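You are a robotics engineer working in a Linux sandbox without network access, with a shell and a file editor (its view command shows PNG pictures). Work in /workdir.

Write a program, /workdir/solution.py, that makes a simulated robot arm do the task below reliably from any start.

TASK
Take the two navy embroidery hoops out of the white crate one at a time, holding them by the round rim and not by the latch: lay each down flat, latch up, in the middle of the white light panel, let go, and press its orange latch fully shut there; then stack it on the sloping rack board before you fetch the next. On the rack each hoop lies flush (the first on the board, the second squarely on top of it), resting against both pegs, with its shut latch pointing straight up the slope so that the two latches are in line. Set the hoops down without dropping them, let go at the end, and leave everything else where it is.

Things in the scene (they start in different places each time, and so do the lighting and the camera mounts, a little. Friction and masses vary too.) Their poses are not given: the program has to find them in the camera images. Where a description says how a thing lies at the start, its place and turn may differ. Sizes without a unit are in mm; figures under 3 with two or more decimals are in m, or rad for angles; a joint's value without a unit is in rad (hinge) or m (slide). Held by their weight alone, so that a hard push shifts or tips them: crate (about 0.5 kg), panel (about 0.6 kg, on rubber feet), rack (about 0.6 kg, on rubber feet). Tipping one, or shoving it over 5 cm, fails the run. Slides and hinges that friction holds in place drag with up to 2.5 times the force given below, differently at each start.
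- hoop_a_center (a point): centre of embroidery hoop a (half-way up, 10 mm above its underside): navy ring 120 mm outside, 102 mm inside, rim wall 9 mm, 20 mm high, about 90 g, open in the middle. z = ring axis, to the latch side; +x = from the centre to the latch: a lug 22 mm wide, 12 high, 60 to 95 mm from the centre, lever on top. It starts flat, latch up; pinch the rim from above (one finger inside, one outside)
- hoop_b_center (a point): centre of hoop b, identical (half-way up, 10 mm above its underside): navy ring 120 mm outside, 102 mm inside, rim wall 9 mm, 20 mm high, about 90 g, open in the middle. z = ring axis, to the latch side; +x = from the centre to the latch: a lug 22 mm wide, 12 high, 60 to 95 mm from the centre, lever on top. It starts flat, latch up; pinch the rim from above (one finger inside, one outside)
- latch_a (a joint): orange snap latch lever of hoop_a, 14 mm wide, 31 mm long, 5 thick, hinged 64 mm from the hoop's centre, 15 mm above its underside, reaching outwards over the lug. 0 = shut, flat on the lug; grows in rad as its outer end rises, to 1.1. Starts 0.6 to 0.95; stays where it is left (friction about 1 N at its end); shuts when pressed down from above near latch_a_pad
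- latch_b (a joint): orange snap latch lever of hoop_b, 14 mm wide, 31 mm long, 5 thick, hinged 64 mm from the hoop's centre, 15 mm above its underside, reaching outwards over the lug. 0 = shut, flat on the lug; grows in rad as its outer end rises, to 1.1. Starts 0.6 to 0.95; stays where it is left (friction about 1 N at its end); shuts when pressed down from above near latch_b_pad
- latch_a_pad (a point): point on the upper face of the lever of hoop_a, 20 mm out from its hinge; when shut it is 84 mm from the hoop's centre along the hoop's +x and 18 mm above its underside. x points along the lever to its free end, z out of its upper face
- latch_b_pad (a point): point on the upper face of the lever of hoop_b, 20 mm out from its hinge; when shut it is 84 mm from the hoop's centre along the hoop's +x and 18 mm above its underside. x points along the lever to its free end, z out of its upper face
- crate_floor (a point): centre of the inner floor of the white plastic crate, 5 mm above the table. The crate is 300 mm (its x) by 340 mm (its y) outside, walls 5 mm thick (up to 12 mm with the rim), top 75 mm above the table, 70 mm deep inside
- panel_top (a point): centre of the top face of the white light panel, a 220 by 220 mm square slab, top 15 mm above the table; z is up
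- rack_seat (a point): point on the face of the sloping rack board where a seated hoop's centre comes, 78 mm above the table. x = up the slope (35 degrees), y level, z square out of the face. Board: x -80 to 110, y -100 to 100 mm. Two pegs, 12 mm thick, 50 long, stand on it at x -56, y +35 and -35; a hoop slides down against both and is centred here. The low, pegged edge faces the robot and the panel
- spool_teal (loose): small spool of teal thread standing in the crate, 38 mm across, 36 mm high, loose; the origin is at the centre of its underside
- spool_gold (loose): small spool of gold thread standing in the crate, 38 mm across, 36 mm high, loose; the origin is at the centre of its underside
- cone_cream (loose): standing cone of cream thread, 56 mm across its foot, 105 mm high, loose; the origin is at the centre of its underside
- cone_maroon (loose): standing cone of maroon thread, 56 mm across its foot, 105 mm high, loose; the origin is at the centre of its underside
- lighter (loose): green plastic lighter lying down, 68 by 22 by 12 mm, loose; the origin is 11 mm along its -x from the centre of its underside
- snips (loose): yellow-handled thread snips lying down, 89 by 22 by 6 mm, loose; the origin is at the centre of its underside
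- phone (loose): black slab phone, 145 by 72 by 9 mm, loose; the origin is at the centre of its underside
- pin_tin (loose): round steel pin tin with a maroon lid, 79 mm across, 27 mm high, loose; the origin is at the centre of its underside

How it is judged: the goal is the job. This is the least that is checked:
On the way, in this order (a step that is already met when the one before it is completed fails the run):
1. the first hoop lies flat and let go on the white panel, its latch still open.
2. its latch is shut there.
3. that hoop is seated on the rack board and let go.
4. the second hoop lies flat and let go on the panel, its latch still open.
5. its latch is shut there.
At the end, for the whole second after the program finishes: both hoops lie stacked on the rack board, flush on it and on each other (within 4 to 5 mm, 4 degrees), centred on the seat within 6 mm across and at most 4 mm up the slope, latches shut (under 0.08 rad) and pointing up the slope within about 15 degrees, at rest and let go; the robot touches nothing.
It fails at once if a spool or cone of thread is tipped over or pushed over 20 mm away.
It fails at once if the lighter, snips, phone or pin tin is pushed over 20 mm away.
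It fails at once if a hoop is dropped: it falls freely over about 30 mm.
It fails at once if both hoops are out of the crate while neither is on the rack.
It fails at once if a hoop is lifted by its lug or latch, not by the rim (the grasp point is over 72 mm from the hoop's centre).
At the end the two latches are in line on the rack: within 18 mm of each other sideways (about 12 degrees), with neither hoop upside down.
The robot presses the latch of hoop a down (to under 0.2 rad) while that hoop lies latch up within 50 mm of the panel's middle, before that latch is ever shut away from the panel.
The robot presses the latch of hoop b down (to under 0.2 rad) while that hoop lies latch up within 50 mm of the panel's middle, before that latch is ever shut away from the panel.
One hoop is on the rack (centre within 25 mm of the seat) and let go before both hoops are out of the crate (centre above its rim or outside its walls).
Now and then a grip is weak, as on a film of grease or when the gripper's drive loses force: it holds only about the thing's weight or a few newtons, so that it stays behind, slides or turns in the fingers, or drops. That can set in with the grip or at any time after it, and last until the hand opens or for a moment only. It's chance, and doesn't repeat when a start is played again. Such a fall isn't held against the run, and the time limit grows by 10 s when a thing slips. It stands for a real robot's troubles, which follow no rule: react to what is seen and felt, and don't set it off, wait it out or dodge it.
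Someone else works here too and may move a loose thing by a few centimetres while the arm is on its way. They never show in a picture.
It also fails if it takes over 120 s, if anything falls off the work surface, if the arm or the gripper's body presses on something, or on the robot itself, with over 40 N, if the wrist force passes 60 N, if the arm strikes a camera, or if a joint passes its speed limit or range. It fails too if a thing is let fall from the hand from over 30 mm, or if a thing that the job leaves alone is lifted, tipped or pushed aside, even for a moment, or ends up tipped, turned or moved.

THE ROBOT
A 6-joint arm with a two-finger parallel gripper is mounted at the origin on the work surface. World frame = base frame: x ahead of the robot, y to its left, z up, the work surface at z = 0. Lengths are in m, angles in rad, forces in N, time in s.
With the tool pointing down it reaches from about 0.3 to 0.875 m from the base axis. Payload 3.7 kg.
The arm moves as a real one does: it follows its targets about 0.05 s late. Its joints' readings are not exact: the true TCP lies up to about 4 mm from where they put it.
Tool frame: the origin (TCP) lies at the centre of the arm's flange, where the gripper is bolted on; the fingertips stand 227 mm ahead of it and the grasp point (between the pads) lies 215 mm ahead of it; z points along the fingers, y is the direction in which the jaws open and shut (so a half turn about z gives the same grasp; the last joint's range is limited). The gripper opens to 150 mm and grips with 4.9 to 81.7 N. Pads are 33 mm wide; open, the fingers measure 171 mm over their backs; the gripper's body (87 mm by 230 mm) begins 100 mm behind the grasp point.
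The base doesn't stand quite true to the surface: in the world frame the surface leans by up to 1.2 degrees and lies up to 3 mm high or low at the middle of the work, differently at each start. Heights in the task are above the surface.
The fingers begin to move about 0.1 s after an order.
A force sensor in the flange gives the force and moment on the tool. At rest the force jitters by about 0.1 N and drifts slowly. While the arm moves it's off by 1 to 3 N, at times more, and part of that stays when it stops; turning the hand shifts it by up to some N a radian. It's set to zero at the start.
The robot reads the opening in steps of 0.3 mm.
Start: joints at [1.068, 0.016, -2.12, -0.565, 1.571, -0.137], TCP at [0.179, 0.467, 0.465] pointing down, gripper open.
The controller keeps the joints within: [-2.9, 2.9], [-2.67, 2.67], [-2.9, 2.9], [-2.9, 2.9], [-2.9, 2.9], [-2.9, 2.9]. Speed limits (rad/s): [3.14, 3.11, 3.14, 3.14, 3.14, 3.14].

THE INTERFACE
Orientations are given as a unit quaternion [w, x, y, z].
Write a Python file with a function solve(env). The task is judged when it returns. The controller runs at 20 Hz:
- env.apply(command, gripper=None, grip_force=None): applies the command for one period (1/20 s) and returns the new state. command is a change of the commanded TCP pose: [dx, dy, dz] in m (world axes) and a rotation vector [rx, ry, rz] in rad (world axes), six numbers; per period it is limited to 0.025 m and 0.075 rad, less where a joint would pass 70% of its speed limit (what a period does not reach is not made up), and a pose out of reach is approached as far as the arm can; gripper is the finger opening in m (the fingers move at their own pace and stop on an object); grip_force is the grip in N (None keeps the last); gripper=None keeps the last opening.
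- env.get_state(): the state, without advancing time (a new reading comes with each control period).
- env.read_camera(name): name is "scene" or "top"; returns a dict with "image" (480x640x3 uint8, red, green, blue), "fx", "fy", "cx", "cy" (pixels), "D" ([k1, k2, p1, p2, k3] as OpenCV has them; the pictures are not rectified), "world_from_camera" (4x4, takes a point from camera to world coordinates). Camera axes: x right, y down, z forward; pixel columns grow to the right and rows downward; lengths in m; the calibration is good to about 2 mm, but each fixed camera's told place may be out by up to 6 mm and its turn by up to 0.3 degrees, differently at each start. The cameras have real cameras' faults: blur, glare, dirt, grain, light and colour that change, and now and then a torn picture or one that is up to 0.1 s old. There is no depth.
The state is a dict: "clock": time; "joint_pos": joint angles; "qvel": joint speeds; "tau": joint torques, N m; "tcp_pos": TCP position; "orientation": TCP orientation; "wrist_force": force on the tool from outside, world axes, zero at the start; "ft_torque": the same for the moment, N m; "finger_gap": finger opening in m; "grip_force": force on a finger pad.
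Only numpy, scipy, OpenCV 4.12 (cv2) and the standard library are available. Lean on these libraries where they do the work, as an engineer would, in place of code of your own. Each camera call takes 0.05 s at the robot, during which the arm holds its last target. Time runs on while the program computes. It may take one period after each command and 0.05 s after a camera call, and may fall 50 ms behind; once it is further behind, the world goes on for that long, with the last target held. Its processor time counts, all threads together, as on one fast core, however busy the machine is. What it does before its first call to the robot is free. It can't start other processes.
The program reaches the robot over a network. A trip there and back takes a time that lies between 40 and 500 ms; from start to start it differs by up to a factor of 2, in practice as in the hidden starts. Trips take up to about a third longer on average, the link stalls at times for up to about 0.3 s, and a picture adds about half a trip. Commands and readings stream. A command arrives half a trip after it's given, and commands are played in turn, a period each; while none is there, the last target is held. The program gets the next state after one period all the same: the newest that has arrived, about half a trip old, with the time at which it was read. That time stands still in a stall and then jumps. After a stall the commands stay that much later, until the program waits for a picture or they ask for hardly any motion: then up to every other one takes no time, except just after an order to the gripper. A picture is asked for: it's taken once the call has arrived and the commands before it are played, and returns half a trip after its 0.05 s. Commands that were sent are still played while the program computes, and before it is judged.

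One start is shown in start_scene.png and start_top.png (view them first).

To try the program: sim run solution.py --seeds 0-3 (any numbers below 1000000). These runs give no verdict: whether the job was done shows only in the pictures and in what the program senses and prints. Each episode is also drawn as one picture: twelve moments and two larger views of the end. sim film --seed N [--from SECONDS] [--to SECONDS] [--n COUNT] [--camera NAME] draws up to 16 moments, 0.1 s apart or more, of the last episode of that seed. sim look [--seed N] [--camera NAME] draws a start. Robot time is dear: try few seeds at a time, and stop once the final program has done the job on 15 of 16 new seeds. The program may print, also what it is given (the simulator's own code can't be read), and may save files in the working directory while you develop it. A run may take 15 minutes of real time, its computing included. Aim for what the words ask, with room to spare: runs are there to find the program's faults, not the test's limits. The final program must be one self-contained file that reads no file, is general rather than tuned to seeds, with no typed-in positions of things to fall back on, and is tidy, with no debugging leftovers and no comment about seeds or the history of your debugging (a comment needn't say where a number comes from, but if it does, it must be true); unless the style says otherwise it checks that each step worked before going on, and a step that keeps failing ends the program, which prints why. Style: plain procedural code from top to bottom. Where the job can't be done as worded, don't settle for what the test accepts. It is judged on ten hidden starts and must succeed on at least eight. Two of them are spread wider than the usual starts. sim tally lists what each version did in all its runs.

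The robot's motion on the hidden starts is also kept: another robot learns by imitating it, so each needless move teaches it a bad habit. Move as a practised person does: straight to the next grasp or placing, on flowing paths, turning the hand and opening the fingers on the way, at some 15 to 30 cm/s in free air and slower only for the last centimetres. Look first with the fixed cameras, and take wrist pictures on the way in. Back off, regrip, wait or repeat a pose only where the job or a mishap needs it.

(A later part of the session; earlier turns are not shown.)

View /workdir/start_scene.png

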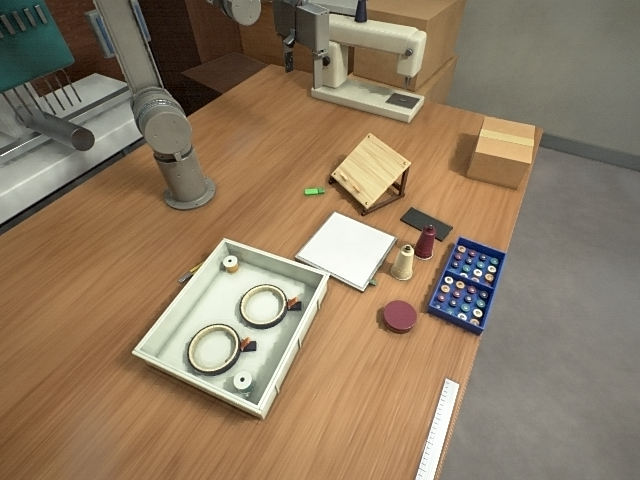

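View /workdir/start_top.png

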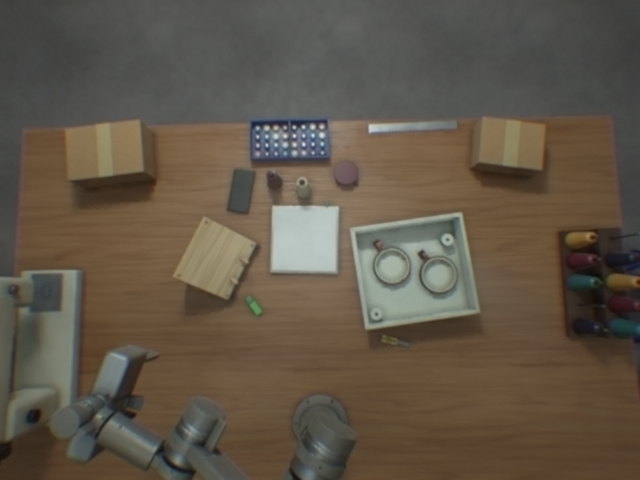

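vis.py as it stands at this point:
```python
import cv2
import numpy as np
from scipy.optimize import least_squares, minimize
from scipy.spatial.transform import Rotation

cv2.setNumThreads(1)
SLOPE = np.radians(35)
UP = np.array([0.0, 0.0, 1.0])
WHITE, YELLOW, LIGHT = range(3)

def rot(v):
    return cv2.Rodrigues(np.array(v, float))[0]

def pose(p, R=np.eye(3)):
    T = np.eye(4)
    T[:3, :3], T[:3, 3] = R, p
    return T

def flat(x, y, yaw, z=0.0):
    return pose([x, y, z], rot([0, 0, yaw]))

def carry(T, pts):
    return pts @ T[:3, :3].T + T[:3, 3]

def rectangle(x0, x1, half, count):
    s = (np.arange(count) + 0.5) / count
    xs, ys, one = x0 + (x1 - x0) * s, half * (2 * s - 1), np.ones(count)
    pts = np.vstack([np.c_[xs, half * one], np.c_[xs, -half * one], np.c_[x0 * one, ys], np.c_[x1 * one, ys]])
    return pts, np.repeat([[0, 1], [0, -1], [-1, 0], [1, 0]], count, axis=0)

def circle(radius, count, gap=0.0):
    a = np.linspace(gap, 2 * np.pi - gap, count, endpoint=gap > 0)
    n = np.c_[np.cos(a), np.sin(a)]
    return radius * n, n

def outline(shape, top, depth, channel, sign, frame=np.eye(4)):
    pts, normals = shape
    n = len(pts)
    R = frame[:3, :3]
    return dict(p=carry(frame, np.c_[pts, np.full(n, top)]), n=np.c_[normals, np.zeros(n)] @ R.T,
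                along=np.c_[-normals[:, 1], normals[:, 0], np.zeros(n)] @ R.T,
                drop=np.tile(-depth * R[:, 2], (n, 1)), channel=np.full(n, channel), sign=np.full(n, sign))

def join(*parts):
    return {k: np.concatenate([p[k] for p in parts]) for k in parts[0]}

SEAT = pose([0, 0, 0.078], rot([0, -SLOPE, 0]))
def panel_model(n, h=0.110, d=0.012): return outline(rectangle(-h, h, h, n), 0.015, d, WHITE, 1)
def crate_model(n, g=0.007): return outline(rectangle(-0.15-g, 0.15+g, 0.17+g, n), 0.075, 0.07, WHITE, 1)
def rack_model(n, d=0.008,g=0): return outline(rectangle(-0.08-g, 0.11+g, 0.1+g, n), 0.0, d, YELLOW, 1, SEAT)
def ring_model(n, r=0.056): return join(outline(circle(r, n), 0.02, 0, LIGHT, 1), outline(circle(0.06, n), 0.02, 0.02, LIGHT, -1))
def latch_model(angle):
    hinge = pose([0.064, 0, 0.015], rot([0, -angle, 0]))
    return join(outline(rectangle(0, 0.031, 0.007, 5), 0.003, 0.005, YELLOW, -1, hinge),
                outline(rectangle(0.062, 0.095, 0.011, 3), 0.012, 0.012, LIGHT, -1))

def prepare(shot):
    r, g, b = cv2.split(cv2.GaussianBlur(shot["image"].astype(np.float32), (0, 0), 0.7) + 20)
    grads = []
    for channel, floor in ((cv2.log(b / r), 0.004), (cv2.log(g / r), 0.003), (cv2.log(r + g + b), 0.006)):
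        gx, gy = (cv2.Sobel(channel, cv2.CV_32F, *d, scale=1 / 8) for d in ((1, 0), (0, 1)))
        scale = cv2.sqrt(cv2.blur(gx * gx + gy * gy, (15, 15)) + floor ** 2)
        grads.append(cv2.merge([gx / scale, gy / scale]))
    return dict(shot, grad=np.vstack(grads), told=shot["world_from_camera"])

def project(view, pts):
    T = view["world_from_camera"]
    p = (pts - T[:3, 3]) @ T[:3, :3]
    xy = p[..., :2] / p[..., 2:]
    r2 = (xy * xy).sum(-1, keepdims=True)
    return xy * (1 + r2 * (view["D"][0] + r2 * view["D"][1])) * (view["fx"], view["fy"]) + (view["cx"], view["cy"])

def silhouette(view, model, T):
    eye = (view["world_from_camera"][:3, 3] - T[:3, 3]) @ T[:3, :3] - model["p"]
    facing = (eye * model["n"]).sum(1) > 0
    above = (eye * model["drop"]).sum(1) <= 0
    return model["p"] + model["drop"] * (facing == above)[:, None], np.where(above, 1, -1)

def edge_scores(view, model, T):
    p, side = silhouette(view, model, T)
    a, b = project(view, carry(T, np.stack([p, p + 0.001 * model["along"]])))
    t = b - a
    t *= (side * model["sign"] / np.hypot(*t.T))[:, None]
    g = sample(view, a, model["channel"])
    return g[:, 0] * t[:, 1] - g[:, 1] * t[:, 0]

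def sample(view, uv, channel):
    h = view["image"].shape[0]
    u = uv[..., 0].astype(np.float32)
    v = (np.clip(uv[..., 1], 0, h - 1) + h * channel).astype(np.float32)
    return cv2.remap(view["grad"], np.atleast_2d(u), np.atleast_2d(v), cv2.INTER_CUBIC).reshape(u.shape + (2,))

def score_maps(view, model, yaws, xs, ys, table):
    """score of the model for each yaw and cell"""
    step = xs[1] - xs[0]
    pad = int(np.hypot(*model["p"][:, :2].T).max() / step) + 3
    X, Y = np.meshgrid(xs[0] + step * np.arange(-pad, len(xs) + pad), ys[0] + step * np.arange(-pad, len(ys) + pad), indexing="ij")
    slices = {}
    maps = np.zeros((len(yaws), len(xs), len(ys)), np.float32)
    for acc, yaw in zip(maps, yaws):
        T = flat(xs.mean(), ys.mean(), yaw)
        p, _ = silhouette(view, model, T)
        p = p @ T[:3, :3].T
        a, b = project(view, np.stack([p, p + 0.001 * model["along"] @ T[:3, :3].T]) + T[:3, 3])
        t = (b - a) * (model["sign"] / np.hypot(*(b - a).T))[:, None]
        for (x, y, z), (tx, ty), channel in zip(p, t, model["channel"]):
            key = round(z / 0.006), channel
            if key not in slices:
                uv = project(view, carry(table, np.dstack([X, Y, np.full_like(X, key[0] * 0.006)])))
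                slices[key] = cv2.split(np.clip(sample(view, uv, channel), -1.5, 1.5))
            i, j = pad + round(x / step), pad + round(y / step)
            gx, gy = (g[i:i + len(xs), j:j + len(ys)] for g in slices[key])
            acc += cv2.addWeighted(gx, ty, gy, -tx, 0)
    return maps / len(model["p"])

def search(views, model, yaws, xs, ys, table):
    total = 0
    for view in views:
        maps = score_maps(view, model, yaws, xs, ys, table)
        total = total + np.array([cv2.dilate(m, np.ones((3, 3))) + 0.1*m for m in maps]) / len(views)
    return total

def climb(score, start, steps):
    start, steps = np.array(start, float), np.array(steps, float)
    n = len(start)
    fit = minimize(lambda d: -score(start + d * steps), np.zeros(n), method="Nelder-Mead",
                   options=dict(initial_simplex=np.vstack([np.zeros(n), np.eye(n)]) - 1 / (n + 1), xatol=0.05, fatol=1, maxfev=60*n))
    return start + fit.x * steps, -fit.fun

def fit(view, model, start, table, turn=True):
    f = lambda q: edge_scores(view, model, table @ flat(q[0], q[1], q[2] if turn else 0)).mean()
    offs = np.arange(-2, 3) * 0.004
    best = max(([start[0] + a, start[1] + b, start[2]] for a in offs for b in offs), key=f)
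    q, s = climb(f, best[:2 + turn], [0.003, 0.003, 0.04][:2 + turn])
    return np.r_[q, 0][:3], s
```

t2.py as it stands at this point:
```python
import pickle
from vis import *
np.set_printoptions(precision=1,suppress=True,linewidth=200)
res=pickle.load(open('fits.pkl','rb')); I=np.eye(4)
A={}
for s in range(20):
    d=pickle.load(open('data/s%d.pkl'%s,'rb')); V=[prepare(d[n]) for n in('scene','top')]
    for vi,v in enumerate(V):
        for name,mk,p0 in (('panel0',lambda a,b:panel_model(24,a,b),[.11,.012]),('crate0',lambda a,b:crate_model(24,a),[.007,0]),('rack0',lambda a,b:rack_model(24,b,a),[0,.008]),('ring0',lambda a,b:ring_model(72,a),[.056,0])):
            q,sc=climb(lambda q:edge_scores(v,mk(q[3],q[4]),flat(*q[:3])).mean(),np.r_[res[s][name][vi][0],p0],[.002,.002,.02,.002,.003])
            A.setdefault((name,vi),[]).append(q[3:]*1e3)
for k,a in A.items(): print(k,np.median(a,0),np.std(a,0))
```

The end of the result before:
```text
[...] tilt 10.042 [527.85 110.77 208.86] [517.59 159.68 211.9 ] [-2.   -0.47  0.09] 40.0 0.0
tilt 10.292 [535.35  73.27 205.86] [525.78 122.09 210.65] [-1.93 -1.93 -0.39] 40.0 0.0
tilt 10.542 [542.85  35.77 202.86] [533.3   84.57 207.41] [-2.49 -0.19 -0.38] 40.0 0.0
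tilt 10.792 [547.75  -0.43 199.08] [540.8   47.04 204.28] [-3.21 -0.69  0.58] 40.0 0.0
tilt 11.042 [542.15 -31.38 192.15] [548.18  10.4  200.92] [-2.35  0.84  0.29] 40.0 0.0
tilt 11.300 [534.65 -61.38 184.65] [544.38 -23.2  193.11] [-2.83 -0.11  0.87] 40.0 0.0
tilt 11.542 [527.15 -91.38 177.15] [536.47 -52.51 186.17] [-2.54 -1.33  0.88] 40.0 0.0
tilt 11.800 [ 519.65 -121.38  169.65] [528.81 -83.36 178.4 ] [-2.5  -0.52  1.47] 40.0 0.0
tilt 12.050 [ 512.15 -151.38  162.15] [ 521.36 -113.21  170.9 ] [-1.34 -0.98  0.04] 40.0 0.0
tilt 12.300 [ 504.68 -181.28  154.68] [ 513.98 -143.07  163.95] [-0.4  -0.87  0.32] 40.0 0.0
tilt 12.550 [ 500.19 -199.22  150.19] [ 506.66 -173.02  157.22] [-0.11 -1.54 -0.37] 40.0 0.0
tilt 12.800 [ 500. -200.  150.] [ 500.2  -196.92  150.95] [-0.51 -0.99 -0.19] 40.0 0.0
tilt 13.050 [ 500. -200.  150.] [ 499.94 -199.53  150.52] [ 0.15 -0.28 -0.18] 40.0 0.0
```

```bash
cd /workdir; cat > solution.py <<'E'
"""Take two embroidery hoops from the crate, shut their latches on the panel and stack them on the rack.

Things are found by fitting their outlines to the pictures of the two fixed cameras. The cameras' mounts and
the lean of the table are refined from those fits and from what the hand touches.

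A pose is a 4x4 matrix. A hoop's frame is at the centre of its underside, with x towards the latch. The hand's
frame is between the fingertips, with z back along the fingers and y along the jaws. Paths are made of
vectors [x, y, z, tilt about x, tilt about y, yaw]. All that is known about the run is in the dict `w`.
"""
import cv2
import numpy as np
from scipy.optimize import least_squares, minimize
from scipy.spatial.transform import Rotation

cv2.setNumThreads(1)

PERIOD = 0.05
FINGER_LENGTH = 0.227
BODY_START = 0.112
WRIST_RANGE = 2.7
HOOP_RADIUS, HOOP_HEIGHT, LATCH_TOP = 0.060, 0.020, 0.018
GRASP_RADIUS = 0.054
FLOOR_HEIGHT, PANEL_HEIGHT, SEAT_HEIGHT = 0.005, 0.015, 0.078
SLOPE = np.radians(35)
CRUISE_HEIGHT = 0.125           # clears the thread cones
FAST, NEAR, TURN_RATE, TILT_RATE = 0.28, 0.12, 1.25, 0.7
OPEN_GAP, FIRM_GRIP, SOFT_GRIP = 0.040, 40.0, 10.0
CAMERAS = ("scene", "top")
WHITE, YELLOW, LIGHT = range(3)  # the channels in which edges are sought


# ---------------------------------------------------------------- geometry

def rot(vector):
    return cv2.Rodrigues(np.array(vector, float))[0]


def pose(position, rotation=np.eye(3)):
    T = np.eye(4)
    T[:3, :3], T[:3, 3] = rotation, position
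    return T


def flat(x, y, yaw, z=0.0):
    return pose([x, y, z], rot([0, 0, yaw]))


def transform(T, points):
    return np.asarray(points) @ T[:3, :3].T + T[:3, 3]


def wrap(angle):
    return (angle + np.pi) % (2 * np.pi) - np.pi


def to_pose(q):
    return pose(q[:3], rot([q[3], q[4], 0]) @ rot([0, 0, q[5]]))


def to_vector(T, near_yaw=0.0):
    axis = np.array([-T[1, 2], T[0, 2], 0.0])
    tilt = axis * np.arctan2(np.linalg.norm(axis), T[2, 2]) / max(np.linalg.norm(axis), 1e-9)
    x = rot(-tilt) @ T[:3, 0]
    return np.r_[T[:3, 3], tilt[:2], near_yaw + wrap(np.arctan2(x[1], x[0]) - near_yaw)]


def raised(q, rise=0.0, to=None):
    return np.r_[q[:2], q[2] + rise if to is None else to, q[3:]]


SEAT = pose([0, 0, SEAT_HEIGHT], rot([0, -SLOPE, 0]))


# ---------------------------------------------------------------- outline models

def rectangle(x0, x1, half_width, count):
    s = (np.arange(count) + 0.5) / count
    xs, ys, one = x0 + (x1 - x0) * s, half_width * (2 * s - 1), np.ones(count)
    points = np.vstack([np.c_[xs, half_width * one], np.c_[xs, -half_width * one],
                        np.c_[x0 * one, ys], np.c_[x1 * one, ys]])
    return points, np.repeat([[0, 1], [0, -1], [-1, 0], [1, 0]], count, axis=0)


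def circle(radius, count):
    angles = np.linspace(0, 2 * np.pi, count, endpoint=False)
    normals = np.c_[np.cos(angles), np.sin(angles)]
    return radius * normals, normals


def prism(shape, top, depth, channel, sign, frame=np.eye(4)):
    """Edge samples round a prism; sign is +1 if the channel is higher inside it than outside."""
    points, normals = shape
    count, R = len(points), frame[:3, :3]
    return dict(points=transform(frame, np.c_[points, np.full(count, top)]),
                normals=normals @ R[:, :2].T,
                tangents=np.c_[-normals[:, 1], normals[:, 0]] @ R[:, :2].T,
                drop=np.tile(-depth * R[:, 2], (count, 1)),
                channel=np.full(count, channel), sign=np.full(count, sign))


def join(*parts):
    return {key: np.concatenate([part[key] for part in parts]) for key in parts[0]}


def panel_model(count):
    return prism(rectangle(-0.11, 0.11, 0.11, count), PANEL_HEIGHT, 0.012, WHITE, 1)


def crate_model(count):
    return prism(rectangle(-0.157, 0.157, 0.177, count), 0.075, 0.07, WHITE, 1)


def rack_model(count):
    return prism(rectangle(-0.081, 0.111, 0.101, count), 0.0, 0.008, YELLOW, 1, SEAT)


def ring_model(count):
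    """The cream lining inside the navy band, and the band against whatever lies behind it."""
    return join(prism(circle(0.0555, 3 * count), HOOP_HEIGHT, 0.0, LIGHT, 1),
                prism(circle(HOOP_RADIUS, 3 * count), HOOP_HEIGHT, HOOP_HEIGHT, LIGHT, -1))


def spool_model(count):
    """The dark bore in the white top flange."""
    return join(prism(circle(0.005, 2 * count), 0.036, 0.0, LIGHT, -1),
                prism(circle(0.019, count), 0.036, 0.0, LIGHT, 1))


def latch_model(angle):
    hinge = pose([0.064, 0, 0.015], rot([0, -angle, 0]))
    return join(prism(rectangle(0.0, 0.031, 0.007, 6), 0.003, 0.005, YELLOW, -1, hinge),
                prism(rectangle(0.062, 0.095, 0.011, 4), 0.012, 0.012, LIGHT, -1))


MODELS = dict(panel=panel_model, crate=crate_model, rack=rack_model)
RING = ring_model(24)


# ---------------------------------------------------------------- pictures

def look(w, name):
    """Take a picture and turn it into contrast-normalised gradients, one block of rows per channel."""
    shot = w["env"].read_camera(name)
    w["state"] = w["env"].get_state()
    r, g, b = cv2.split(cv2.GaussianBlur(shot["image"].astype(np.float32), (0, 0), 0.7) + 20)
    gradients = []
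    for channel, noise in ((cv2.log(b / r), 0.004), (cv2.log(g / r), 0.003), (cv2.log(r + g + b), 0.006)):
        gx, gy = (cv2.Sobel(channel, cv2.CV_32F, *order, scale=1 / 8) for order in ((1, 0), (0, 1)))
        contrast = cv2.sqrt(cv2.blur(gx * gx + gy * gy, (15, 15)) + noise ** 2)
        gradients.append(cv2.merge([gx / contrast, gy / contrast]))
    camera = w["cameras"].setdefault(name, dict(
        told=shot["world_from_camera"], pose=shot["world_from_camera"], distortion=shot["D"],
        focal=np.array([shot["fx"], shot["fy"]]), centre=np.array([shot["cx"], shot["cy"]])))
    return dict(name=name, camera=camera, gradients=np.vstack(gradients), rows=len(r), hand=to_pose(w["hand"]))


def project(camera, points):
    p = (points - camera["pose"][:3, 3]) @ camera["pose"][:3, :3]
    xy = p[..., :2] / p[..., 2:]
    r2 = (xy * xy).sum(-1, keepdims=True)
    k1, k2 = camera["distortion"][:2]
    return xy * (1 + r2 * (k1 + r2 * k2)) * camera["focal"] + camera["centre"]


def gradient_at(view, pixels, channel):
    u = pixels[..., 0].astype(np.float32)
    v = (np.clip(pixels[..., 1], 0, view["rows"] - 1) + view["rows"] * channel).astype(np.float32)
    return cv2.remap(view["gradients"], np.atleast_2d(u), np.atleast_2d(v), cv2.INTER_CUBIC).reshape(u.shape + (2,))


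def silhouette(camera, model, T):
    """The model's outline as the camera sees it: world points, pixels and the gradient directions expected there."""
    to_eye = (camera["pose"][:3, 3] - T[:3, 3]) @ T[:3, :3] - model["points"]
    facing = (to_eye * model["normals"]).sum(1) > 0
    above = (to_eye * model["drop"]).sum(1) <= 0
    local = model["points"] + model["drop"] * (facing == above)[:, None]
    points = transform(T, np.stack([local, local + 0.001 * model["tangents"]]))
    pixels, ahead = project(camera, points)
    du, dv = (ahead - pixels).T
    return points[0], pixels, np.c_[dv, -du] * (np.where(above, 1, -1) * model["sign"] / np.hypot(du, dv))[:, None]


def in_sight(camera, hand, points):
    """Which points the gripper's body and fingers leave visible to the camera."""
    local, eye = (np.asarray((p - hand[:3, 3]) @ hand[:3, :3]) for p in (points, camera["pose"][:3, 3]))
    visible = np.ones(len(points), bool)
    for low, high in (((-0.047, -0.118, BODY_START - 0.005), (0.047, 0.118, FINGER_LENGTH)),
                      ((-0.018, -0.020, 0.0), (0.018, 0.020, BODY_START))):
        a, b = (low - local) / (eye - local), (high - local) / (eye - local)
        visible &= np.maximum(np.minimum(a, b).max(1), 0) > np.maximum(a, b).min(1)
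    return visible


def unhidden(view, model, T):
    keep = in_sight(view["camera"], view["hand"], silhouette(view["camera"], model, T)[0])
    return {key: value[keep] for key, value in model.items()} if keep.mean() > 0.25 else model


def score(view, model, T):
    """How well the picture shows the model at T: about 0 for nothing, over 1 for a clear match."""
    _, pixels, directions = silhouette(view["camera"], model, T)
    return float((gradient_at(view, pixels, model["channel"]) * directions).sum()) / len(pixels)


def search(views, model, base, xs, ys, yaws=(0.0,)):
    """Scores of the model over a grid of yaws and places on the plane `base`, averaged over the views."""
    step = xs[1] - xs[0]
    pad = int(np.hypot(*model["points"][:, :2].T).max() / step) + 3
    grid = np.dstack(np.meshgrid(xs[0] + step * np.arange(-pad, len(xs) + pad),
                                 ys[0] + step * np.arange(-pad, len(ys) + pad), 0.0, indexing="ij"))
    middle = np.array([xs.mean(), ys.mean(), 0.0])
    scores = np.zeros((len(yaws), len(xs), len(ys)), np.float32)
    for view in views:
        levels = {}
        for plane, yaw in zip(scores, yaws):
            points, _, directions = silhouette(view["camera"], model, base @ flat(*middle[:2], yaw))
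            offsets = np.rint((transform(np.linalg.inv(base), points) - middle) / step).astype(int)
            total = np.zeros_like(plane)
            for (i, j, k), (du, dv), channel in zip(offsets, directions, model["channel"]):
                if (k, channel) not in levels:
                    pixels = project(view["camera"], transform(base, grid + [0, 0, k * step]))
                    levels[k, channel] = cv2.split(np.clip(gradient_at(view, pixels, channel), -1.5, 1.5))
                gu, gv = (g[pad + i:pad + i + len(xs), pad + j:pad + j + len(ys)] for g in levels[k, channel])
                total += cv2.addWeighted(gu, du, gv, dv, 0)
            plane += (0.9 * cv2.dilate(total, np.ones((3, 3))) + 0.1 * total) / (len(offsets) * len(views))
    return scores


def best_place(scores, xs, ys, yaws=(0.0,)):
    k, i, j = np.unravel_index(scores.argmax(), scores.shape)
    return np.array([xs[i], ys[j], yaws[k]])


def blank(scores, xs, ys, centre, radius):
    scores[:, np.hypot(xs[:, None] - centre[0], ys - centre[1]) < radius] = -1


def around(centre, reach, step):
    return (np.arange(c - reach, c + reach, step) for c in centre[:2])


def climb(objective, start, steps):
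    """Maximise locally; returns the parameters and the value."""
    start, steps, n = np.array(start, float), np.array(steps), len(start)
    simplex = np.vstack([np.zeros(n), np.eye(n)]) - 1 / (n + 1)
    fit = minimize(lambda d: -objective(start + d * steps), np.zeros(n), method="Nelder-Mead",
                   options=dict(initial_simplex=simplex, xatol=0.05, fatol=1, maxfev=60 * n))
    return start + fit.x * steps, -fit.fun


def fit_outline(view, model, T, reach, turns=True):
    """Slide (and turn) the model in its own plane, up to about `reach`, to where it matches best."""
    model = unhidden(view, model, T)
    offsets = np.linspace(-reach, reach, 2 * round(reach / 0.004) + 1)

    def objective(d):
        return score(view, model, T @ flat(d[0], d[1], d[2] if turns else 0))

    start = max(((x, y, 0) for x in offsets for y in offsets), key=objective)
    d, value = climb(objective, start[:2 + turns], (0.003, 0.003, 0.04)[:2 + turns])
    return T @ flat(d[0], d[1], d[2] if turns else 0), value


def fit_latch(views, T, reach, angles):
    """Turn the hoop about its axis to where the latch shows; returns the pose, the lever's angle and the score."""
    def objective(turn, model):
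        return np.mean([score(view, model, T @ flat(0, 0, turn)) for view in views])

    models = {angle: latch_model(angle) for angle in angles}
    turns = np.linspace(-reach, reach, 2 * round(reach / 0.07) + 1)
    start = max(((turn, angle) for turn in turns for angle in angles), key=lambda c: objective(c[0], models[c[1]]))
    (turn, angle), value = climb(lambda c: objective(c[0], latch_model(np.clip(c[1], 0, 1.1))), start, (0.04, 0.2))
    return T @ flat(0, 0, turn), float(np.clip(angle, 0, 1.1)), value


# ---------------------------------------------------------------- calibration

def add_mark(w, point, lies=True, felt=None, spread=None):
    """A landmark for the calibration. It lies at a known height over the table, or the hand has felt where it is."""
    mark = dict(at=transform(np.linalg.inv(w["table"]), point), lies=lies, seen={}, felt=felt, spread=spread)
    w["marks"].append(mark)
    return mark


def add_sighting(mark, view, point, pixel_error):
    mark["seen"][view["name"]] = project(view["camera"], point), pixel_error


def calibrate(w):
    """Adjust the cameras' mounts, the table's plane and the landmarks to agree with all that was seen and felt."""
    marks = w["marks"]
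    start = np.array([mark["at"] for mark in marks])
    freedom = np.array([[0.1, 0.1, 0.0 if mark["lies"] else 0.1] for mark in marks])
    priors = np.r_[np.tile(np.repeat([0.003, 0.0025], 3), 2), 0.0025, 0.009, 0.009]
    felt = [i for i, mark in enumerate(marks) if mark["felt"] is not None]
    felt_at, spreads = (np.reshape([marks[i][key] for i in felt], (-1, 3)) for key in ("felt", "spread"))
    sightings = {name: [np.array(column) for column in zip(*((i, *mark["seen"][name])
                        for i, mark in enumerate(marks) if name in mark["seen"]))] for name in CAMERAS}

    def adopt(x):
        errors = x[:15] * priors
        for name, (shift, turn) in zip(CAMERAS, errors[:12].reshape(2, 2, 3)):
            camera = w["cameras"][name]
            camera["pose"] = camera["told"] @ pose(shift, rot(turn))
        w["table"] = pose(w["middle"] + [0, 0, errors[12]], rot([*errors[13:], 0])) @ pose(-w["middle"])
        return start + x[15:].reshape(-1, 3) * freedom

    def residuals(x):
        points = transform(w["table"], adopt(x))
        misfits = [((points[felt] - felt_at) / spreads).ravel()]
        for name, columns in sightings.items():
            if columns:
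                index, pixels, errors = columns
                misfits.append(((project(w["cameras"][name], points[index]) - pixels) / errors[:, None]).ravel())
        return np.concatenate([x] + misfits)

    x = least_squares(residuals, np.r_[w["errors"], np.zeros(start.size)], loss="soft_l1", f_scale=2.5,
                      x_scale="jac", ftol=1e-3, max_nfev=10).x
    w["errors"] = x[:15]
    for mark, at in zip(marks, adopt(x)):
        mark["at"] = at


def place_of(w, name):
    """The pose of a thing that stands on the table."""
    mark, yaw = w["things"][name]
    return w["table"] @ flat(*mark["at"][:2], yaw)


def sight_thing(w, views, name, place, reach):
    """Fit the crate, the panel or the rack near `place` (x, y, yaw on the table) and make it a landmark."""
    model = MODELS[name](24)
    centre = [0, 0, model["points"][:, 2].mean()]
    T = w["table"] @ flat(*place)
    mark, yaws = add_mark(w, transform(T, centre)), []
    for view in views:
        fitted, value = fit_outline(view, model, T, reach)
        if value > 0.85:
            add_sighting(mark, view, transform(fitted, centre), 1.0 if name == "crate" else 0.5)
            yaws.append(to_vector(fitted, place[2])[5])
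    if not yaws:
        raise RuntimeError(f"the {name} is not to be seen")
    w["things"][name] = mark, np.mean(yaws)


def search_crate(w, views, model, step):
    floor = place_of(w, "crate") @ pose([0, 0, FLOOR_HEIGHT])
    xs, ys = np.arange(-0.135, 0.136, step), np.arange(-0.155, 0.156, step)
    return floor, xs, ys, search(views, model, floor, xs, ys)


def survey(w):
    """Find everything from the start pose and calibrate the cameras against each other."""
    views = [look(w, name) for name in CAMERAS]
    w["marks"].clear()
    xs, ys = np.arange(0.2, 0.88, 0.006), np.arange(-0.72, 0.72, 0.006)
    for name, yaws in (("crate", np.radians(np.arange(-90, 90, 3))), ("panel", np.radians(np.arange(-45, 45, 5)))):
        scores = search(views, MODELS[name](6), w["table"], xs, ys, yaws)
        if name == "panel":
            blank(scores, xs, ys, place_of(w, "crate")[:2, 3], 0.23)
        sight_thing(w, views, name, best_place(scores, xs, ys, yaws), 0.012)
    panel = place_of(w, "panel")[:3, 3]
    w["middle"] = np.r_[panel[:2], 0.0]

    floor, fx, fy, scores = search_crate(w, views, ring_model(8), 0.004)
    rings = []
    for _ in range(2):
        place = best_place(scores, fx, fy)
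        blank(scores, fx, fy, place, 0.1)
        T = floor @ flat(*place)
        mark = add_mark(w, transform(T, [0, 0, HOOP_HEIGHT]))
        for view in views:
            fitted, value = fit_outline(view, RING, T, 0.008, turns=False)
            if value > 0.55:
                add_sighting(mark, view, transform(fitted, [0, 0, HOOP_HEIGHT]), 0.3)
        if not mark["seen"]:
            raise RuntimeError("two hoops are not to be seen in the crate")
        rings.append(mark)
    calibrate(w)

    # The rack's slope rises away from the robot and the panel.
    yaws = np.radians(np.arange(-120, 121, 5))
    scores = search(views, rack_model(6), w["table"], xs, ys, yaws)
    for name in ("crate", "panel"):
        blank(scores, xs, ys, place_of(w, name)[:2, 3], 0.18)
    for plane, yaw in zip(scores, yaws):
        plane[(xs[:, None] - panel[0] / 2) * np.cos(yaw) + (ys - panel[1] / 2) * np.sin(yaw) < 0] = -1
    sight_thing(w, views, "rack", best_place(scores, xs, ys, yaws), 0.008)
    calibrate(w)

    w["waiting"] = [fit_latch(views, w["table"] @ flat(*mark["at"][:2], 0, FLOOR_HEIGHT), np.pi, (0.8,))[0]
                    for mark in rings]
    floor, fx, fy, scores = search_crate(w, views, spool_model(8), 0.002)
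    for hoop in w["waiting"]:
        for along, radius in ((0.0, 0.075), (0.08, 0.028)):
            blank(scores, fx, fy, transform(np.linalg.inv(floor) @ hoop, [along, 0, 0]), radius)
    w["spools"] = []
    for _ in range(2):
        place = best_place(scores, fx, fy)
        blank(scores, fx, fy, place, 0.036)
        w["spools"].append(transform(floor, place))
    return views
E
cat > t3.py <<'E'
import pickle,time,sys,numpy as np,cv2
import solution as S
np.set_printoptions(precision=2,suppress=True,linewidth=200)
class Env:
    def __init__(s,d): s.d=d
    def read_camera(s,n): return s.d[n]
    def get_state(s): return {}
def draw(im,cam,model,T,f,col):
    for u in S.silhouette(cam,model,T)[1]: cv2.circle(im,tuple(np.int32((u+.5)*f*4-2)),4,col,-1,cv2.LINE_AA,2)
tiles=[]
for s in range(20):
    d=pickle.load(open('data/s%d.pkl'%s,'rb'))
    w=dict(env=Env(d),cameras={},marks=[],things={},table=np.eye(4),errors=np.zeros(15),hand=np.array([.18,.47,.24,0,0,1.2]))
    t=time.process_time(); V=S.survey(w); t=time.process_time()-t
    r=[np.hypot(*(S.project(w['cameras'][n],S.transform(w['table'],m['at']))-m['seen'][n][0])) if n in m['seen'] else -1 for m in w['marks'] for n in S.CAMERAS]
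    la=[S.fit_latch([v],h,0.15,(0.6,0.9)) for h in w['waiting'] for v in V]
    print(s,'%.2f'%t,np.array(r),'tab',w['errors'][12:]*[2.5,.51,.51],'latch',[ '%.0f %.2f %.1f'%(S.to_vector(l[0])[5]*57.3,l[1],l[2]) for l in la])
    f=2; v=V[0]; im=cv2.resize(d['scene']['image'][...,::-1],None,fx=f,fy=f,interpolation=cv2.INTER_CUBIC)
    for n in S.MODELS: draw(im,v['camera'],S.MODELS[n](10),S.place_of(w,n),f,(255,0,0))
    for h in w['waiting']: draw(im,v['camera'],S.ring_model(6),h,f,(0,255,0)); draw(im,v['camera'],S.latch_model(.8),h,f,(0,255,0))
    for p in w['spools']: draw(im,v['camera'],S.spool_model(8),S.pose(p),f,(0,0,255))
    tiles.append(im[180:940,200:900])
for k in range(4): cv2.imwrite('o%d.png'%k,np.vstack([np.hstack((tiles+tiles)[6*k+i:6*k+i+3]) for i in (0,3)]))
E
OMP_NUM_THREADS=1 python3 t3.py
```

```text
0 0.46 [2.43 3.58 1.12 1.69 1.44 0.6  0.52 1.18 2.23 4.91] tab [-0.   -0.01 -0.02] latch ['162 0.48 1.1', '158 0.66 1.2', '127 0.94 1.2', '124 0.65 1.2']
1 0.45 [3.84 0.74 0.63 1.08 1.54 1.7  1.88 1.39 0.06 0.17] tab [-0.   -0.27 -0.01] latch ['136 1.10 1.4', '134 0.00 1.5', '164 1.10 1.4', '160 0.53 1.4']
2 0.42 [3.17 0.62 1.25 1.65 0.08 0.25 0.72 0.65 2.67 1.29] tab [ 0.   -0.01 -0.02] latch ['-3 0.51 1.0', '1 0.63 1.1', '-43 0.57 1.0', '-39 0.86 1.2']
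3 0.45 [0.09 2.51 1.17 0.6  0.18 0.14 0.78 0.41 0.59 0.04] tab [ 0.   -0.01 -0.01] latch ['151 1.10 0.9', '148 0.59 1.3', '-145 0.28 0.6', '-155 0.51 1.0']
4 0.47 [1.61 1.4  1.39 0.85 0.49 1.06 0.76 0.31 0.98 1.74] tab [ 0.   -0.   -0.01] latch ['163 1.10 1.0', '163 0.56 1.1', '142 0.50 1.3', '142 0.50 1.4']
5 0.52 [0.74 2.03 0.62 1.38 1.11 0.95 1.26 0.27 1.76 2.34] tab [ 0.   -0.03 -0.01] latch ['-103 0.83 0.7', '-109 1.10 1.2', '-89 0.65 0.7', '-98 0.76 1.2']
6 0.45 [0.98 1.93 0.98 1.09 0.72 0.26 0.32 0.7  0.98 1.42] tab [ 0.   -0.01 -0.01] latch ['42 0.53 1.1', '44 0.55 1.1', '20 0.40 1.0', '24 0.46 1.0']
7 0.46 [0.31 0.44 0.55 1.26 0.32 0.2  0.15 0.69 1.65 1.67] tab [ 0.    0.05 -0.02] latch ['80 0.67 1.3', '80 0.35 1.3', '113 1.10 1.0', '113 0.49 1.0']
8 0.42 [0.45 3.17 0.45 1.04 0.68 0.43 0.65 0.57 0.41 1.95] tab [-0.   -0.05 -0.  ] latch ['164 0.70 0.7', '161 0.48 1.1', '73 0.95 1.0', '81 0.41 1.1']
9 0.40 [1.43 2.72 1.52 2.11 0.86 1.35 1.32 0.77 1.47 1.28] tab [-0.   -0.03  0.01] latch ['49 0.85 1.1', '48 0.45 1.2', '20 0.48 1.0', '22 0.52 1.2']
10 0.39 [0.78 1.03 0.87 1.19 0.42 1.06 0.8  0.41 1.72 0.87] tab [0.   0.04 0.03] latch ['140 1.10 1.2', '140 0.46 1.4', '35 0.53 0.9', '37 0.39 1.2']
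11 0.39 [ 3.26  0.87  0.63  1.59  0.64  0.33  0.51 -1.    0.16  1.56] tab [-0.   -0.06  0.01] latch ['-137 0.73 1.4', '-140 0.84 1.2', '-32 0.78 0.6', '-30 1.10 1.0']
12 0.41 [1.58 0.6  0.38 1.08 0.28 0.98 0.81 0.1  1.63 1.67] tab [-0.   -0.08  0.02] latch ['140 1.01 1.0', '138 0.92 0.9', '23 0.56 1.0', '25 0.66 1.3']
13 0.40 [ 3.22  0.51  0.76  0.48  0.37  0.56  0.37  0.8   1.35 -1.  ] tab [0.   0.02 0.02] latch ['-19 0.76 0.9', '-16 0.71 1.3', '53 0.43 0.9', '52 0.24 1.0']
14 0.44 [1.45 1.26 0.53 0.97 0.32 0.09 0.37 0.53 0.86 0.34] tab [ 0.    0.   -0.01] latch ['-78 0.48 0.9', '-78 1.10 1.4', '45 0.56 0.7', '50 0.17 1.0']
15 0.42 [3.37 1.29 0.49 0.69 2.06 0.97 1.17 1.35 0.76 0.66] tab [ 0.   -0.18 -0.01] latch ['-178 1.10 1.2', '176 0.60 1.1', '136 1.10 1.4', '135 0.50 1.2']
16 0.43 [1.17 1.65 0.55 1.71 1.34 1.21 1.84 0.86 1.   0.67] tab [-0.    0.01  0.01] latch ['165 1.06 1.4', '168 0.54 1.2', '13 0.65 1.1', '13 0.80 1.2']
17 0.41 [3.5  1.84 0.28 0.88 3.29 1.25 1.49 1.78 0.61 2.46] tab [-0.   -0.19  0.01] latch ['102 1.10 1.0', '107 0.89 1.4', '155 1.10 1.4', '152 0.15 1.5']
18 0.43 [3.39 3.12 0.2  0.55 0.26 0.73 0.38 0.29 0.64 0.38] tab [-0.   -0.01  0.  ] latch ['34 0.83 1.1', '38 0.54 1.1', '32 0.77 1.1', '36 0.58 1.2']
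19 0.42 [2.08 0.48 0.71 1.74 1.74 0.47 0.86 1.27 0.97 1.43] tab [-0.   -0.01 -0.02] latch ['123 1.10 0.9', '121 0.48 1.2', '75 0.96 0.9', '78 0.15 1.2']
```

```bash
cd /workdir; python3 - <<'E'
s=open('solution.py').read()
s=s.replace('''        return np.concatenate([x] + misfits)

    x = least_squares(residuals, np.r_[w["errors"], np.zeros(start.size)], loss="soft_l1", f_scale=2.5,
                      x_scale="jac", ftol=1e-3, max_nfev=10).x
''','''        misfit = np.concatenate(misfits)
        return np.r_[x, misfit / (1 + (misfit / 2.5) ** 2) ** 0.25]

    x = least_squares(residuals, np.r_[w["errors"], np.zeros(start.size)], method="lm", ftol=1e-3).x
''')
open('solution.py','w').write(s)
E
OMP_NUM_THREADS=1 python3 t3.py
```

View /workdir/o0.png

```text
0 0.48 [1.95 0.64 0.49 0.18 1.99 0.56 1.53 0.31 2.8  1.02] tab [ 0.   -0.37  0.73] latch ['162 1.10 1.2', '158 0.61 1.3', '127 1.10 1.5', '126 0.53 1.3']
1 0.47 [0.86 0.39 0.52 0.49 0.65 0.1  0.67 0.19 0.92 0.6 ] tab [ 0.   -0.29  0.21] latch ['135 1.10 1.3', '135 0.53 1.3', '163 1.08 1.4', '162 0.67 1.3']
2 0.45 [0.94 1.29 0.15 0.07 0.54 0.36 0.26 0.12 1.32 0.19] tab [-0.    0.23  0.72] latch ['-3 0.46 1.0', '2 0.72 1.0', '-43 0.49 0.8', '-40 0.90 1.1']
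3 0.46 [0.7  1.42 0.57 0.62 0.24 0.24 0.37 0.21 0.5  0.31] tab [0.   0.03 0.3 ] latch ['152 1.10 0.8', '148 0.63 1.2', '-145 0.27 0.6', '-156 0.55 1.0']
4 0.42 [0.79 1.13 0.68 0.34 0.61 0.2  0.17 0.13 1.1  0.38] tab [ 0.   -0.21 -0.11] latch ['164 1.10 1.0', '163 0.37 1.2', '142 1.10 1.3', '141 0.49 1.4']
5 0.40 [0.88 0.81 0.64 0.41 1.05 0.48 0.15 0.07 1.66 0.56] tab [0.   0.03 1.31] latch ['-103 0.84 0.7', '-108 0.99 1.3', '-95 0.40 0.7', '-97 0.77 1.2']
6 0.39 [0.9  1.24 0.55 0.53 0.09 0.14 0.26 0.14 0.93 0.14] tab [ 0.   -0.17 -0.13] latch ['41 0.63 1.0', '45 0.47 1.1', '20 0.41 1.0', '25 0.38 1.0']
7 0.42 [0.9  0.2  0.24 0.21 0.94 0.49 0.44 0.24 1.53 0.34] tab [-0.   -0.16  0.72] latch ['78 0.80 1.0', '81 0.33 1.3', '114 1.10 1.1', '114 0.42 1.0']
8 0.39 [1.9  2.81 0.14 0.12 0.28 0.17 0.15 0.24 0.84 0.12] tab [ 0.    0.13 -0.13] latch ['164 1.10 0.8', '160 0.53 1.0', '74 0.96 1.0', '81 0.40 1.1']
9 0.43 [1.26 1.54 0.87 0.48 0.41 0.41 0.39 0.18 1.15 0.49] tab [-0.   -0.14  0.02] latch ['48 0.82 1.0', '50 0.41 1.2', '18 0.43 0.9', '22 0.65 1.1']
10 0.42 [0.78 0.96 0.47 0.31 0.43 0.17 0.86 0.28 1.58 0.24] tab [ 0.   -0.14  0.7 ] latch ['140 1.10 1.2', '138 0.38 1.4', '33 0.57 0.9', '37 0.29 1.2']
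11 0.41 [ 0.31  0.4   0.3   0.39  0.04  0.02  0.02 -1.    0.29  0.19] tab [ 0.   -0.1   0.08] latch ['-137 0.79 1.3', '-139 0.87 1.2', '-32 0.81 0.6', '-31 1.10 1.0']
12 0.41 [0.9  1.   0.34 0.35 0.13 0.21 0.25 0.12 0.63 0.28] tab [ 0.   -0.22 -0.31] latch ['139 0.97 1.0', '139 0.25 1.1', '24 0.59 1.0', '25 0.68 1.3']
13 0.40 [ 1.39  1.28  0.11  0.13  0.03  0.32  0.09  0.32  0.94 -1.  ] tab [-0.    0.08  0.04] latch ['-19 0.74 0.8', '-17 0.71 1.3', '53 0.45 1.0', '53 0.32 1.0']
14 0.43 [0.87 1.2  0.58 0.31 0.03 0.1  0.09 0.21 0.15 0.15] tab [ 0.   -0.05 -0.02] latch ['-78 0.46 0.8', '-78 1.10 1.4', '45 0.61 0.7', '51 0.27 1.0']
15 0.42 [0.55 0.51 0.43 0.58 0.53 0.42 0.33 0.42 0.95 0.73] tab [ 0.   -0.13  0.63] latch ['-179 0.98 1.3', '177 0.58 1.1', '135 1.10 1.4', '134 0.74 1.1']
16 0.41 [1.39 0.58 0.35 1.17 0.82 0.49 1.44 0.51 0.47 1.27] tab [-0.    0.01  0.38] latch ['165 0.89 1.2', '167 0.50 1.2', '14 0.73 1.2', '13 0.71 1.4']
17 0.42 [1.59 1.99 0.47 0.15 2.47 0.77 2.16 0.59 0.8  0.8 ] tab [ 0.    0.   -0.87] latch ['103 1.10 1.2', '105 0.90 1.4', '156 1.10 1.3', '152 0.59 1.3']
18 0.41 [1.07 3.98 0.14 0.15 0.3  0.22 0.24 0.17 0.22 0.18] tab [ 0.   -0.01  0.38] latch ['34 0.81 1.1', '36 0.44 1.1', '33 0.81 1.1', '35 0.57 1.2']
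19 0.41 [1.07 0.27 0.61 0.72 0.98 0.06 1.08 0.43 1.34 0.49] tab [-0.   -0.1   0.82] latch ['123 1.10 0.9', '121 0.52 1.2', '74 0.95 0.9', '79 0.32 1.1']
```

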